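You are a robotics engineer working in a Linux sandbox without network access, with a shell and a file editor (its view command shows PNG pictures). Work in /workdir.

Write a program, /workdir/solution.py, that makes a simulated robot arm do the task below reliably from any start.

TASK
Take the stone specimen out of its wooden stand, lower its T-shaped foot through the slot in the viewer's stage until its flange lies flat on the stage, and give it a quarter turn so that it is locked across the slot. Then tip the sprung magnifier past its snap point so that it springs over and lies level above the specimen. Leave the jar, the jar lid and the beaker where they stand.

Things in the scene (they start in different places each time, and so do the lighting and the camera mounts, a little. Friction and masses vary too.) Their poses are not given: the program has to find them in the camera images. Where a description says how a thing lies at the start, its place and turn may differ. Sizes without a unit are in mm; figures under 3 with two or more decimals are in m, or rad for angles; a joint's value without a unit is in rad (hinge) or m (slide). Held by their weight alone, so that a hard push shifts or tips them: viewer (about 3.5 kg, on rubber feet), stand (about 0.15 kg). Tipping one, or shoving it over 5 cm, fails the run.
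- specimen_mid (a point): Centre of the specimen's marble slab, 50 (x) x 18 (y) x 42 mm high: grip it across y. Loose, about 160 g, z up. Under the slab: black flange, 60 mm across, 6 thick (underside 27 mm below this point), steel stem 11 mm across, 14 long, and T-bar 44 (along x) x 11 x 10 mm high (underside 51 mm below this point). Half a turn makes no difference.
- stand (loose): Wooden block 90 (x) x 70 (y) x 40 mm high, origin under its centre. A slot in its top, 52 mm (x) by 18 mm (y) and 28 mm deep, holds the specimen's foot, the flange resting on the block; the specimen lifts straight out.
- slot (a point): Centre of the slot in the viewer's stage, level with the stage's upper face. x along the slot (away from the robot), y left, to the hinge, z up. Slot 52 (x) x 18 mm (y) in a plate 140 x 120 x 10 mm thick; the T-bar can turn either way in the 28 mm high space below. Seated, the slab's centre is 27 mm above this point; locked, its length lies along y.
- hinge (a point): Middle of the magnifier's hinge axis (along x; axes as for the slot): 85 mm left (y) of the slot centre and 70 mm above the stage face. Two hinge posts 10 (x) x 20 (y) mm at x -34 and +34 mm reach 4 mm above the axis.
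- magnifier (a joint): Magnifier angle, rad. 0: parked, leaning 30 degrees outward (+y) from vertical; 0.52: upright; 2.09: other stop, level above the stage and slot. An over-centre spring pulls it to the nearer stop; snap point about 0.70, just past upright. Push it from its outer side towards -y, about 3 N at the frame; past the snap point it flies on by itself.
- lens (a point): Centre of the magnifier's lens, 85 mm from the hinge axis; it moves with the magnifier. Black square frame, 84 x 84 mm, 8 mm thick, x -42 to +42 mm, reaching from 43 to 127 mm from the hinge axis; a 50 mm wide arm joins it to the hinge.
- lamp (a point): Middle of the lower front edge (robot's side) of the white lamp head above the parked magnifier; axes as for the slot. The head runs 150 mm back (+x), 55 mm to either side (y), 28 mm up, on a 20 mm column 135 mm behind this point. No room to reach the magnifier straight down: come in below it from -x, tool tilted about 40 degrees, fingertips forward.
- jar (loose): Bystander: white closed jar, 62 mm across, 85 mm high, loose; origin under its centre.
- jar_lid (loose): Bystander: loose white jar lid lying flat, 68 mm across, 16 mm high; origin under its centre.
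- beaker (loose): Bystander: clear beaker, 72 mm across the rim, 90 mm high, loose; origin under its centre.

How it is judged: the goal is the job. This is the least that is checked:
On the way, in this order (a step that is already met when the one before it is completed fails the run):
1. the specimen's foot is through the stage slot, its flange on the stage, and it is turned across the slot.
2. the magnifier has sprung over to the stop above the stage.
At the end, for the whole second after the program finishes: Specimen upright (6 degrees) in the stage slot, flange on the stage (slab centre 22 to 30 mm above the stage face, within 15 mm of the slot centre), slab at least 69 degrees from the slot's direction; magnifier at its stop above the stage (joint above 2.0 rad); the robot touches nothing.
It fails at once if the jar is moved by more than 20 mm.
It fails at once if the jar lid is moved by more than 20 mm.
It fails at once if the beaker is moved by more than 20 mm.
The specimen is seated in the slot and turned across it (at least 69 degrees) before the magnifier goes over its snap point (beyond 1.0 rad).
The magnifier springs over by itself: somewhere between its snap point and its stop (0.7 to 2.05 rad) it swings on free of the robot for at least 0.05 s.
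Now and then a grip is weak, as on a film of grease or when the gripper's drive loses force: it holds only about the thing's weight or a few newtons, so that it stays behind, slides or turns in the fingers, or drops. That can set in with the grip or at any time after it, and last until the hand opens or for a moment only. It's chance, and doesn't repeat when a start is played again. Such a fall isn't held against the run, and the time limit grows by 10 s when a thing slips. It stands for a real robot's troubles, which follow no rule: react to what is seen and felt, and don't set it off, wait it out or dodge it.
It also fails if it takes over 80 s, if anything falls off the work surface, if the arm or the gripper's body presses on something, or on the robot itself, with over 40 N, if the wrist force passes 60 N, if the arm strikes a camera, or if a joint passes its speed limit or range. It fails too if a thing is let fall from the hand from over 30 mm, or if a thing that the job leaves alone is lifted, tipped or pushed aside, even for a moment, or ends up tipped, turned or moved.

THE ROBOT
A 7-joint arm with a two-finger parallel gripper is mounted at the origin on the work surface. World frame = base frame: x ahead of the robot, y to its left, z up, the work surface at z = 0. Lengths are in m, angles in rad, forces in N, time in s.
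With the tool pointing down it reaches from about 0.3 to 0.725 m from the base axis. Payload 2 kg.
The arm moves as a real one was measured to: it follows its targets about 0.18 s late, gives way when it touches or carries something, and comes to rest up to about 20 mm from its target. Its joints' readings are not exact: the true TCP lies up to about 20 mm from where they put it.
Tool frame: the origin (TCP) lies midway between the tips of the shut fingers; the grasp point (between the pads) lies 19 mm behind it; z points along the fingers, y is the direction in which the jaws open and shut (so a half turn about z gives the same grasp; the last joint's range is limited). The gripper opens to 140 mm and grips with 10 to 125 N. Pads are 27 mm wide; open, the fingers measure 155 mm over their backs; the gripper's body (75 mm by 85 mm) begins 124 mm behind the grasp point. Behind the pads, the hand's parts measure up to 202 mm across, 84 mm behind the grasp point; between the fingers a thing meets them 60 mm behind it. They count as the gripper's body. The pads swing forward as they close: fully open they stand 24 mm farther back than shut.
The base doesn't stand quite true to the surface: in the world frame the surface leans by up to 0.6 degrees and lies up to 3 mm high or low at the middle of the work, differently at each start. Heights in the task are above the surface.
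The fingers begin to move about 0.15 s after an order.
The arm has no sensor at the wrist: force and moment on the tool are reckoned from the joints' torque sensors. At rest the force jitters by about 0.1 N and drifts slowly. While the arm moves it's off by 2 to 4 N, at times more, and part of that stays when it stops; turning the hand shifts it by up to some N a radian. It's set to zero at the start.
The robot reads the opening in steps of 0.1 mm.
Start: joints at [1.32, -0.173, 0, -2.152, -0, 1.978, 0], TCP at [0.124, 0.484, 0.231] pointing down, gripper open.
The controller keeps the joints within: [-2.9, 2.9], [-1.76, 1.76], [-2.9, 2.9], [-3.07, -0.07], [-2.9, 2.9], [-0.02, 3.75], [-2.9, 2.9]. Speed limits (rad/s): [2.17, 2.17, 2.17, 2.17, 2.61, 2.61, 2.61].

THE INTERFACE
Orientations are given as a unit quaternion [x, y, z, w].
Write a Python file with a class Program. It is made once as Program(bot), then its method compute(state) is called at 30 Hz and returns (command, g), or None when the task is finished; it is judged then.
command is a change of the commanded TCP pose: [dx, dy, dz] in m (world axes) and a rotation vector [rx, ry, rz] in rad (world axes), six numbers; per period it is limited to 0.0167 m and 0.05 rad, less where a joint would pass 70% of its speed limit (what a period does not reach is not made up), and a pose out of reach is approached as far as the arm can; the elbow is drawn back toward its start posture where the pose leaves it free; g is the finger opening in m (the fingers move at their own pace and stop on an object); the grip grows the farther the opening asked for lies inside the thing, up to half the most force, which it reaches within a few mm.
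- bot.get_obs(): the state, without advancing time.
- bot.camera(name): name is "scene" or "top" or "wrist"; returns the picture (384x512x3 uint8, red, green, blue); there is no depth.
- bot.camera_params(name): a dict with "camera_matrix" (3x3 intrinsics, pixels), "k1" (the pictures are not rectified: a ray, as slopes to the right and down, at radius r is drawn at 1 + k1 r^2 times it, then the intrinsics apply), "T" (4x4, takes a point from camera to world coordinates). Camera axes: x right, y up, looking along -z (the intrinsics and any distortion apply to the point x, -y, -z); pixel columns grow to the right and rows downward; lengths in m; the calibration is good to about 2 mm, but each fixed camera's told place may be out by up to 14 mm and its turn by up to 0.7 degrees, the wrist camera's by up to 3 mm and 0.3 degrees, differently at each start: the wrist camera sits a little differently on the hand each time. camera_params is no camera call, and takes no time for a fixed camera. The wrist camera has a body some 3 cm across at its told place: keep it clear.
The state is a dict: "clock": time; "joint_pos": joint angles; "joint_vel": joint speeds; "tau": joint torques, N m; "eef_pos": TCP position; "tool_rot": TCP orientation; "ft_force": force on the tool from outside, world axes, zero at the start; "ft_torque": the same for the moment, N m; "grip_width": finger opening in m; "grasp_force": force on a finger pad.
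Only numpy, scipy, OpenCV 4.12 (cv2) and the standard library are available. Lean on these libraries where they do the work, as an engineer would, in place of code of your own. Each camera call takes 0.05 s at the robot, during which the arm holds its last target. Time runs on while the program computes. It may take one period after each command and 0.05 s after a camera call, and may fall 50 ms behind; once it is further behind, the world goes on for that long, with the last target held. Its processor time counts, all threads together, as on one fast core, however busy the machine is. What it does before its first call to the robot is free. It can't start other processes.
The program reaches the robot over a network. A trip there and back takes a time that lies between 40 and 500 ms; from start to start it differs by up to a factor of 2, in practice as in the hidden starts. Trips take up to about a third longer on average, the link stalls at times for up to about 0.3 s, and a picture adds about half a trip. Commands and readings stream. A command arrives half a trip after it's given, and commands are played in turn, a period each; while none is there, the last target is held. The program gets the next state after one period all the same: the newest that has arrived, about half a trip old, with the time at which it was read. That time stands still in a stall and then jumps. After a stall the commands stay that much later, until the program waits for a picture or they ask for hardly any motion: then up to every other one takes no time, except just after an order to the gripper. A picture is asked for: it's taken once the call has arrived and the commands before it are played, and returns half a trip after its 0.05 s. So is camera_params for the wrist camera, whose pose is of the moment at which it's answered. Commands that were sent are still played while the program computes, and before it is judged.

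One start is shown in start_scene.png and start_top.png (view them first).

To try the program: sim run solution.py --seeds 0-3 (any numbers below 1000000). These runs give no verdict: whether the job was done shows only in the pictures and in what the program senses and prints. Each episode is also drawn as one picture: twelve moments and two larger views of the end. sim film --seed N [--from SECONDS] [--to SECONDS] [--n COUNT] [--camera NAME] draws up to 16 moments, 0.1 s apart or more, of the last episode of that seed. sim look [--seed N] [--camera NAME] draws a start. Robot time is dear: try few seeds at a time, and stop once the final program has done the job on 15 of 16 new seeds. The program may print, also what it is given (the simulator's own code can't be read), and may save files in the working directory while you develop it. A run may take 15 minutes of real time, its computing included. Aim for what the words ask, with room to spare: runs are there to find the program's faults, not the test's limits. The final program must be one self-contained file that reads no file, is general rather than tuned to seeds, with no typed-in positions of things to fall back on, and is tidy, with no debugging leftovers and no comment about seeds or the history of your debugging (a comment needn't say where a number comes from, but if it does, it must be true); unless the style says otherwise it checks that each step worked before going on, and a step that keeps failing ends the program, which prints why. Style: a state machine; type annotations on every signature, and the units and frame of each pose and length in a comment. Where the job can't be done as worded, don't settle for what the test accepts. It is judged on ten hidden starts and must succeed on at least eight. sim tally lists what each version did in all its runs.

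View /workdir/start_scene.png

View /workdir/start_top.png

```bash
cd /workdir; ls -la; sim --help; sim run --help; sim look --help; sim film --help; nproc; python3 -c "import cv2, scipy, numpy; print(cv2.__version__, scipy.__version__, numpy.__version__)"; python3 -c "import matplotlib"
```

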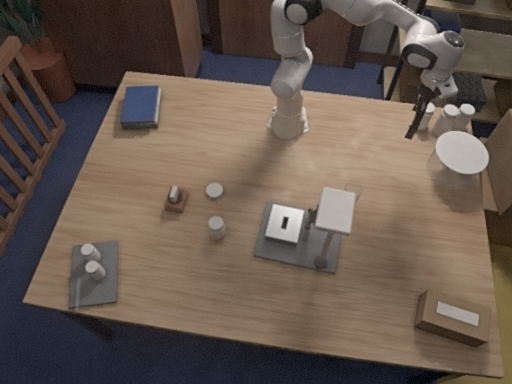

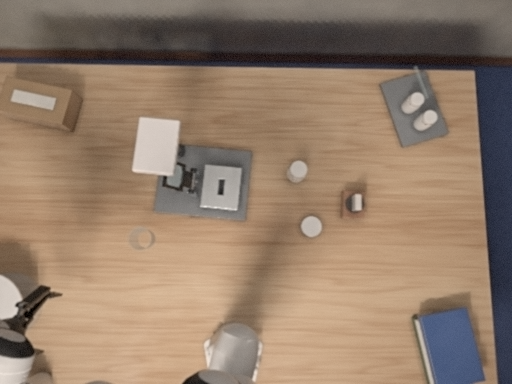

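```text
total 516
drwxr-xr-x  3 agent agent   4096 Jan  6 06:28 .
drwxr-xr-x 23 root  root    4096 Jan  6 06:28 ..
drwxr-xr-x  2 agent agent   4096 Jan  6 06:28 pics
-rw-r--r--  1 agent agent 265802 Jan  1  1970 start_scene.png
-rw-r--r--  1 agent agent 247138 Jan  1  1970 start_top.png
usage: sim [-h] {run,look,film,tally} ...

positional arguments:
  {run,look,film,tally}

options:
  -h, --help            show this help message and exit
usage: sim run [-h] [--seeds SEEDS] [--film] program

positional arguments:
  program

options:
  -h, --help     show this help message and exit
  --seeds SEEDS
  --film
usage: sim look [-h] [--seed SEED] [--camera CAMERA]

options:
  -h, --help       show this help message and exit
  --seed SEED
  --camera CAMERA
usage: sim film [-h] [--seed SEED] [--from START] [--to STOP] [--n N]
                [--camera CAMERA]

options:
  -h, --help       show this help message and exit
  --seed SEED
  --from START
  --to STOP
  --n N
  --camera CAMERA
4
4.12.0 1.16.1 2.3.5
Traceback (most recent call last):
  File "<string>", line 1, in <module>
    import matplotlib
ModuleNotFoundError: No module named 'matplotlib'
```

```bash
cd /workdir; for s in 0 1 2 3 4 5 6 7; do sim look --seed $s --camera top; done; sim look --seed 0 --camera wrist; sim look --seed 0 --camera scene; ls -la pics; sim tally
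```

```text
picture: /workdir/pics/look_1.png
picture: /workdir/pics/look_2.png
picture: /workdir/pics/look_3.png
picture: /workdir/pics/look_4.png
picture: /workdir/pics/look_5.png
picture: /workdir/pics/look_6.png
picture: /workdir/pics/look_7.png
picture: /workdir/pics/look_8.png
picture: /workdir/pics/look_9.png
picture: /workdir/pics/look_10.png
total 2496
drwxr-xr-x 2 agent agent   4096 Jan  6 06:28 .
drwxr-xr-x 3 agent agent   4096 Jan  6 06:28 ..
-rw-r--r-- 1 agent agent 250301 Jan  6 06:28 look_1.png
-rw-r--r-- 1 agent agent 268999 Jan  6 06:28 look_10.png
-rw-r--r-- 1 agent agent 244222 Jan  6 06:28 look_2.png
-rw-r--r-- 1 agent agent 253579 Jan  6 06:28 look_3.png
-rw-r--r-- 1 agent agent 248289 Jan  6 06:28 look_4.png
-rw-r--r-- 1 agent agent 249466 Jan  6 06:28 look_5.png
-rw-r--r-- 1 agent agent 254459 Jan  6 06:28 look_6.png
-rw-r--r-- 1 agent agent 246372 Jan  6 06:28 look_7.png
-rw-r--r-- 1 agent agent 248785 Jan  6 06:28 look_8.png
-rw-r--r-- 1 agent agent 262706 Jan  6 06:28 look_9.png
no runs yet
```

```bash
cd /workdir; mkdir -p dev; cat > dev/mont.py <<'E'
import sys,cv2,numpy as np
out=sys.argv[1]; cols=int(sys.argv[2]); sc=float(sys.argv[3])
ims=[cv2.imread(f) for f in sys.argv[4:]]
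ims=[cv2.resize(i,None,fx=sc,fy=sc,interpolation=cv2.INTER_CUBIC) for i in ims]
while len(ims)%cols: ims.append(ims[0]*0)
cv2.imwrite(out,np.vstack([np.hstack(ims[i:i+cols]) for i in range(0,len(ims),cols)]))
E
python3 dev/mont.py dev/m.png 3 1.2 pics/look_{1..9}.png
```

View /workdir/dev/m.png

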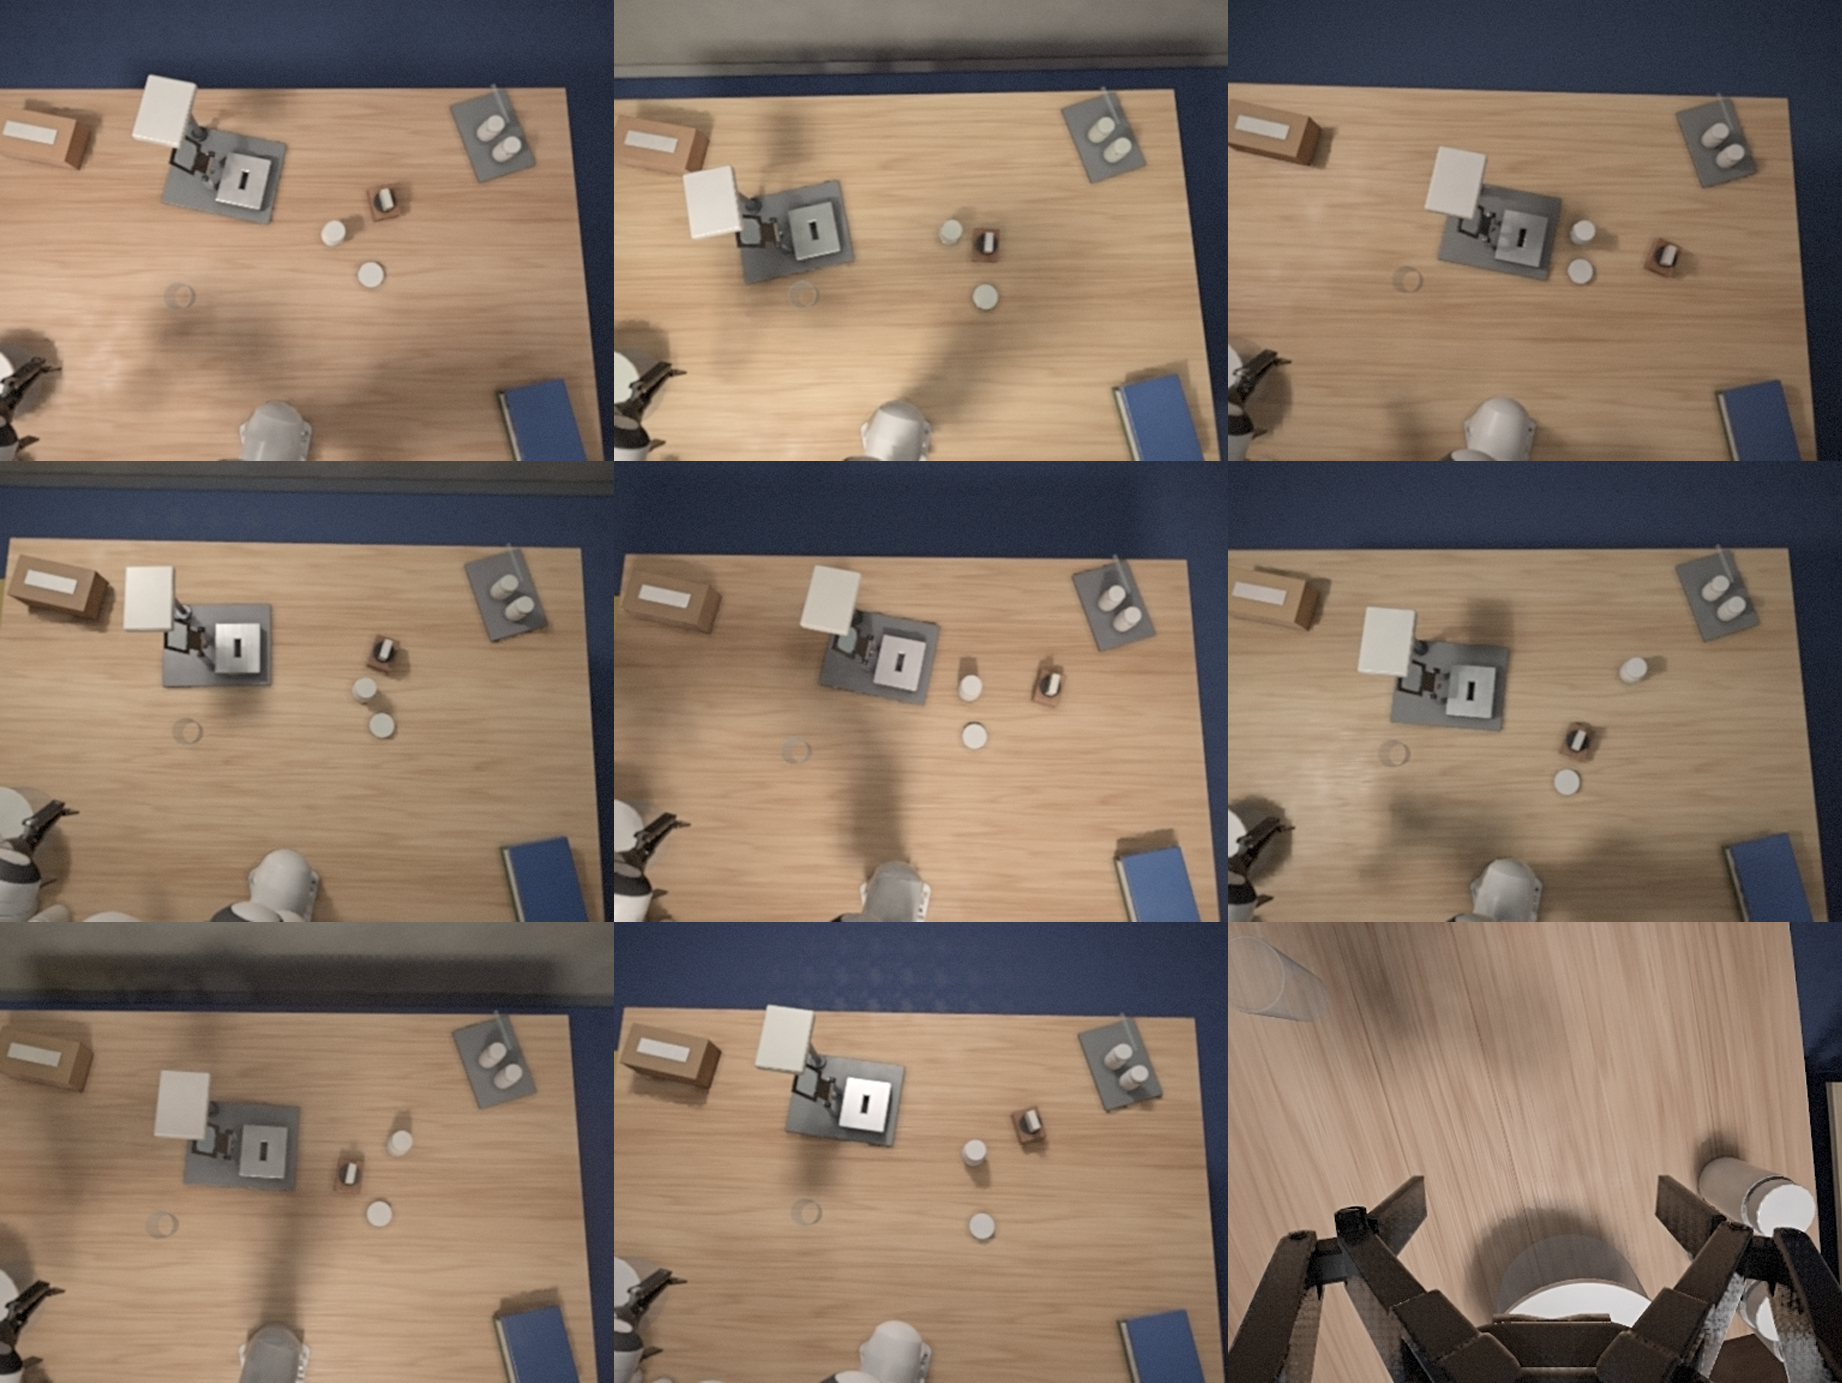

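```bash
cd /workdir; cat > dev/p0.py <<'E'
import numpy as np, pickle, cv2
np.set_printoptions(precision=4,suppress=True)
class Program:
    def __init__(s,bot):
        s.bot=bot
        o=bot.get_obs(); print(o)
        d={'obs':o}
        for n in ('top','scene','wrist'):
            d[n]=(bot.camera(n),bot.camera_params(n)); print(n,d[n][1],bot.get_obs()['clock'])
        pickle.dump(d,open('/workdir/dev/p0.pkl','wb'))
    def compute(s,st):
        print(st['clock'])
        return None
E
time sim run dev/p0.py --seeds 0
```

```text
seed 0: ran (1.99 s)
  peaks (forces smoothed over 0.04 s; joint_speed as a share of its limit): {'wrist_N': 0.03, 'joint_speed': 0.0}
  printed:
    {'clock': 0.0, 'joint_pos': array([ 1.32  , -0.1684,  0.    , -2.1512, -0.    ,  1.9785,  0.    ]), 'joint_vel': array([-0.0035, -0.0015, -0.003 , -0.0005,  0.0014,  0.0047,  0.0006]), 'tau': array([ -0.0405, -26.5215,  -0.2455,  24.1763,   0.6499,   2.6071,
            -0.0285]), 'eef_pos': array([0.124 , 0.4841, 0.2289]), 'tool_rot': array([ 0.79  ,  0.6131, -0.0017,  0.0013]), 'ft_force': array([0., 0., 0.]), 'ft_torque': array([-0.0014, -0.0009, -0.0021]), 'grasp_force': 0.0, 'grip_width': 0.139932}
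    top {'camera_matrix': array([[393.5192,   0.    , 252.8431],
           [  0.    , 393.5192, 190.5493],
           [  0.    ,   0.    ,   1.    ]]), 'k1': 0.006872948510243767, 'T': array([[-0.013 ,  0.9865, -0.1634,  0.3202],
           [-0.9999, -0.0135, -0.0022, -0.0775],
           [-0.0044,  0.1633,  0.9866,  1.3131],
           [ 0.    ,  0.    ,  0.    ,  1.    ]])} 0.1417
    scene {'camera_matrix': array([[410.9828,   0.    , 261.1321],
           [  0.    , 410.9828, 197.1659],
           [  0.    ,   0.    ,   1.    ]]), 'k1': -0.07711844132026838, 'T': array([[-0.1445, -0.8541,  0.4996,  1.2079],
           [ 0.9894, -0.1333,  0.0582,  0.0311],
           [ 0.0169,  0.5027,  0.8643,  1.4412],
           [ 0.    ,  0.    ,  0.    ,  1.    ]])} 0.3667
    wrist {'camera_matrix': array([[287.7699,   0.    , 255.3154],
           [  0.    , 287.7699, 188.9595],
           [  0.    ,   0.    ,   1.    ]]), 'k1': -0.030575477415044624, 'T': array([[-0.9687, -0.2426, -0.0519,  0.1105],
           [ 0.2481, -0.9478, -0.2002,  0.4158],
           [-0.0007, -0.2068,  0.9784,  0.4538],
           [ 0.    ,  0.    ,  0.    ,  1.    ]])} 0.65
    0.65
1 run

real	0m2.543s
user	0m0.030s
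sys	0m0.000s
```

```bash
cd /workdir; cat > dev/a0.py <<'E'
import numpy as np, pickle, cv2
d=pickle.load(open('dev/p0.pkl','rb'))
def proj(P,c):
    T=c['T'];p=(P-T[:3,3])@T[:3,:3];u=np.stack([p[...,0],-p[...,1]],-1)/-p[...,2:]
    u=u*(1+c['k1']*(u**2).sum(-1,keepdims=True));K=c['camera_matrix']
    return u*[K[0,0],K[1,1]]+K[:2,2]
outs=[]
for n in('top','scene'):
    im,c=d[n]
    x,y=np.meshgrid(np.arange(0.8,0.25,-0.001),np.arange(0.45,-0.5,-0.001),indexing='ij')
    uv=proj(np.stack([x,y,x*0+0.055],-1),c).astype('f4')
    o=cv2.remap(im,uv,None,cv2.INTER_CUBIC)[...,::-1].copy()
    outs.append(o)
cv2.imwrite('dev/m.png',cv2.resize(np.vstack(outs),None,fx=1.4,fy=1.4))
E
python3 dev/a0.py
```

View /workdir/dev/m.png

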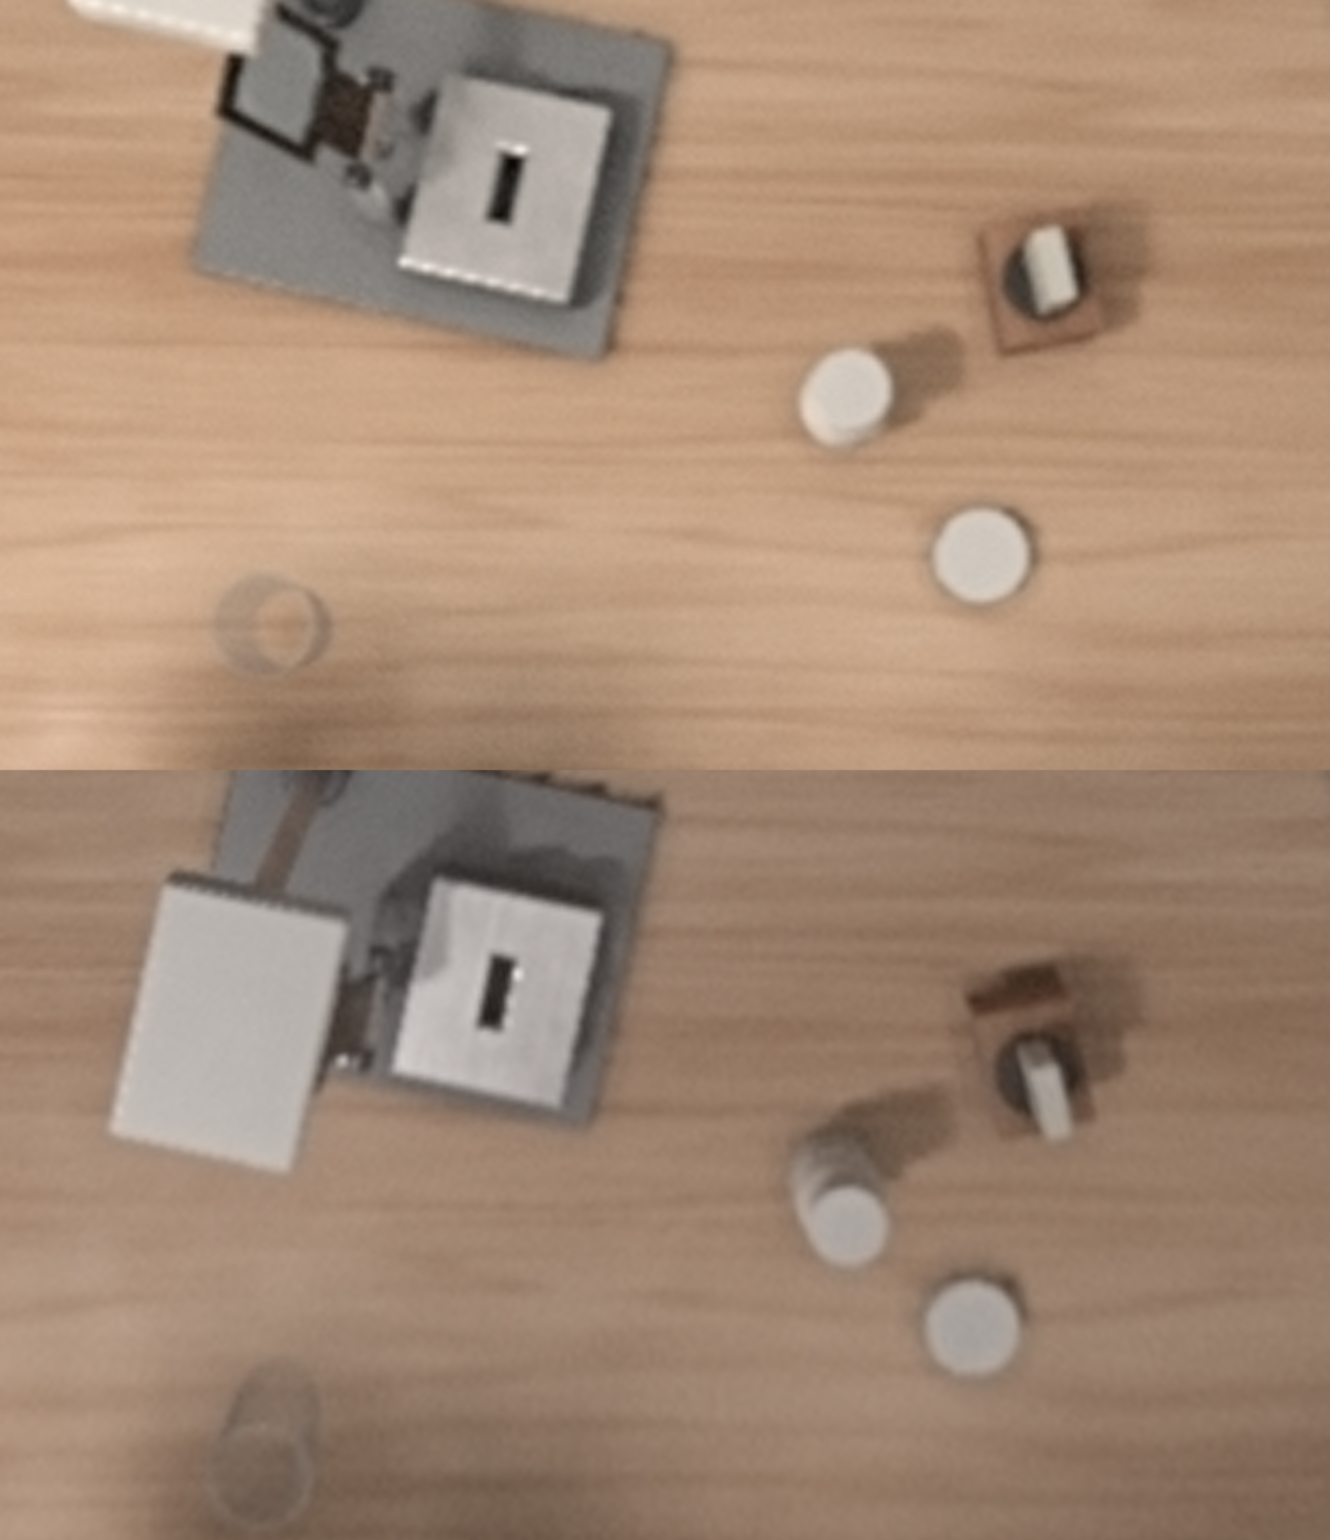

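```bash
cd /workdir; cat > dev/p1.py <<'E'
import numpy as np, pickle, cv2
from scipy.spatial.transform import Rotation as R
np.set_printoptions(precision=4,suppress=True)
def down(yaw,tilt=0): return R.from_euler('z',yaw)*R.from_euler('y',-tilt)*R.from_euler('x',np.pi)
class Program:
    def __init__(s,bot):
        s.bot=bot; s.st=bot.get_obs(); s.p=s.st['eef_pos'].copy(); s.r=R.from_quat(s.st['tool_rot']); s.g=0.14
        s.log=[]; s.shots=[]; s.gen=s.main()
    def move(s,p,r,v=0.3,w=1.0):
        p=np.array(p,float); dp=p-s.p; dr=(r*s.r.inv()).as_rotvec()
        n=int(30*max(1.5*np.linalg.norm(dp)/v,1.5*np.linalg.norm(dr)/w,0.3))
        t=np.linspace(0,1,n+1); u=np.diff(3*t*t-2*t**3)
        for k in u:
            s.p=s.p+dp*k; s.r=R.from_rotvec(dr*k)*s.r
            yield np.r_[dp*k,dr*k]
    def wait(s,t):
        for _ in range(int(t*30)): yield np.zeros(6)
    def shot(s):
        yield from s.wait(1.0)
        im=s.bot.camera('wrist'); c=s.bot.camera_params('wrist'); o=s.bot.get_obs()
        Rt=R.from_quat(o['tool_rot'])
        print(round(o['clock'],2),'err',o['eef_pos']-s.p,(Rt*s.r.inv()).as_rotvec(),'cam',Rt.inv().apply(c['T'][:3,3]-o['eef_pos']),(Rt.inv()*R.from_matrix(c['T'][:3,:3])).as_rotvec(),'F',o['ft_force'],o['joint_pos'])
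        s.shots.append((im,c,o)); cv2.imwrite(f'/workdir/dev/w{len(s.shots)}.png',im[...,::-1])
    def main(s):
        yield from s.shot()
        s.g=0.06
        yield from s.move([0.38,0.25,0.3],down(0.3))
        yield from s.move([0.5,0.05,0.25],down(-0.2)); yield from s.shot()
        yield from s.move([0.64,0.08,0.16],down(-0.2)); yield from s.shot()
        for i in range(6):
            yield from s.move(s.p+[0,0.002,0],s.r); yield from s.wait(0.4)
        yield from s.shot()
        yield from s.move([0.6,-0.29,0.2],down(0.24)); yield from s.shot()
        yield from s.move([0.59,-0.29,0.125],down(0.24)); yield from s.shot()
        s.g=0.0
        yield from s.move([0.59,-0.29,0.2],down(0.24)); yield from s.shot()
        yield from s.move([0.5,0.1,0.22],down(-0.2,0.7)); 
        yield from s.move([0.52,0.24,0.22],down(-0.2,0.7)); yield from s.shot()
        pickle.dump((s.log,s.shots),open('/workdir/dev/p1.pkl','wb'))
    def compute(s,st):
        s.st=st; s.log.append((st,s.p.copy(),s.r.as_quat()))
        c=next(s.gen,None)
        return None if c is None else (c,s.g)
E
time sim run dev/p1.py --seeds 0; python3 dev/mont.py dev/m.png 3 1.3 dev/w{1..8}.png
```

View /workdir/dev/m.png

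```text
seed 0: ran (25.34 s)
  peaks (forces smoothed over 0.04 s; joint_speed as a share of its limit): {'wrist_N': 2.39, 'joint_speed': 0.53}
  printed:
    1.26 err [ 0. -0. -0.] [ 0. -0.  0.] cam [-0.0706  0.0039 -0.2245] [ 2.1088 -2.1091 -0.2243] F [ 0.0802 -0.1733 -0.0011] [ 1.32   -0.1684  0.     -2.1512 -0.      1.9785  0.    ]
    5.49 err [-0.0075 -0.0039 -0.0019] [-0.0116  0.0064  0.0122] cam [-0.0706  0.0039 -0.2245] [ 2.1087 -2.1092 -0.2244] F [ 1.3503 -4.507  -0.8769] [ 0.3793 -0.1978 -0.26   -2.1244 -0.0654  1.9246  0.335 ]
    7.62 err [-0.0016 -0.0006 -0.0059] [-0.0077 -0.0006 -0.0117] cam [-0.0706  0.0039 -0.2245] [ 2.1088 -2.1091 -0.2243] F [ 2.3421 -2.9207 -1.5205] [ 0.2469  0.3179 -0.1345 -1.7319  0.0385  2.0464  0.3131]
    13.13 err [-0.0021  0.0018 -0.0054] [ 0.008  -0.0001  0.0154] cam [-0.0706  0.0039 -0.2245] [ 2.1088 -2.1091 -0.2243] F [ 2.7685 -4.3831 -1.0364] [ 0.1711  0.3179 -0.0326 -1.7276  0.0203  2.0464  0.3155]
    16.35 err [ 0.0007 -0.0002 -0.0041] [-0.0071 -0.0149 -0.0116] cam [-0.0706  0.0039 -0.2245] [ 2.1088 -2.1091 -0.2243] F [ 1.9599 -2.478  -0.6956] [-0.3673  0.3472 -0.0975 -1.5825  0.0357  1.9444 -0.6999]
    18.05 err [-0.0009  0.0023 -0.0065] [ 0.0136  0.0132 -0.0164] cam [-0.0706  0.0039 -0.2245] [ 2.1088 -2.1091 -0.2243] F [ 1.4075 -3.5846 -1.4821] [-0.4025  0.4044 -0.0631 -1.6901  0.0357  2.0757 -0.7019]
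    19.78 err [ 0.0055  0.0008 -0.0021] [ 0.0038 -0.0206 -0.0103] cam [-0.0706  0.0039 -0.2245] [ 2.1088 -2.1091 -0.2243] F [ 3.2572 -2.2856 -1.0131] [-0.42    0.3274 -0.0443 -1.6048  0.0287  1.9486 -0.7019]
    24.0 err [-0.0003 -0.0011 -0.002 ] [-0.0054 -0.0133  0.0148] cam [-0.0706  0.0039 -0.2245] [ 2.1087 -2.109  -0.2244] F [ 0.8539 -4.3541  1.0719] [-0.4002 -0.5633  1.0203 -2.6168 -0.138   2.8046  0.9713]
seed 0 drawn, picture: /workdir/pics/film_2_0.png
1 run

real	0m16.776s
user	0m0.025s
sys	0m0.000s
```

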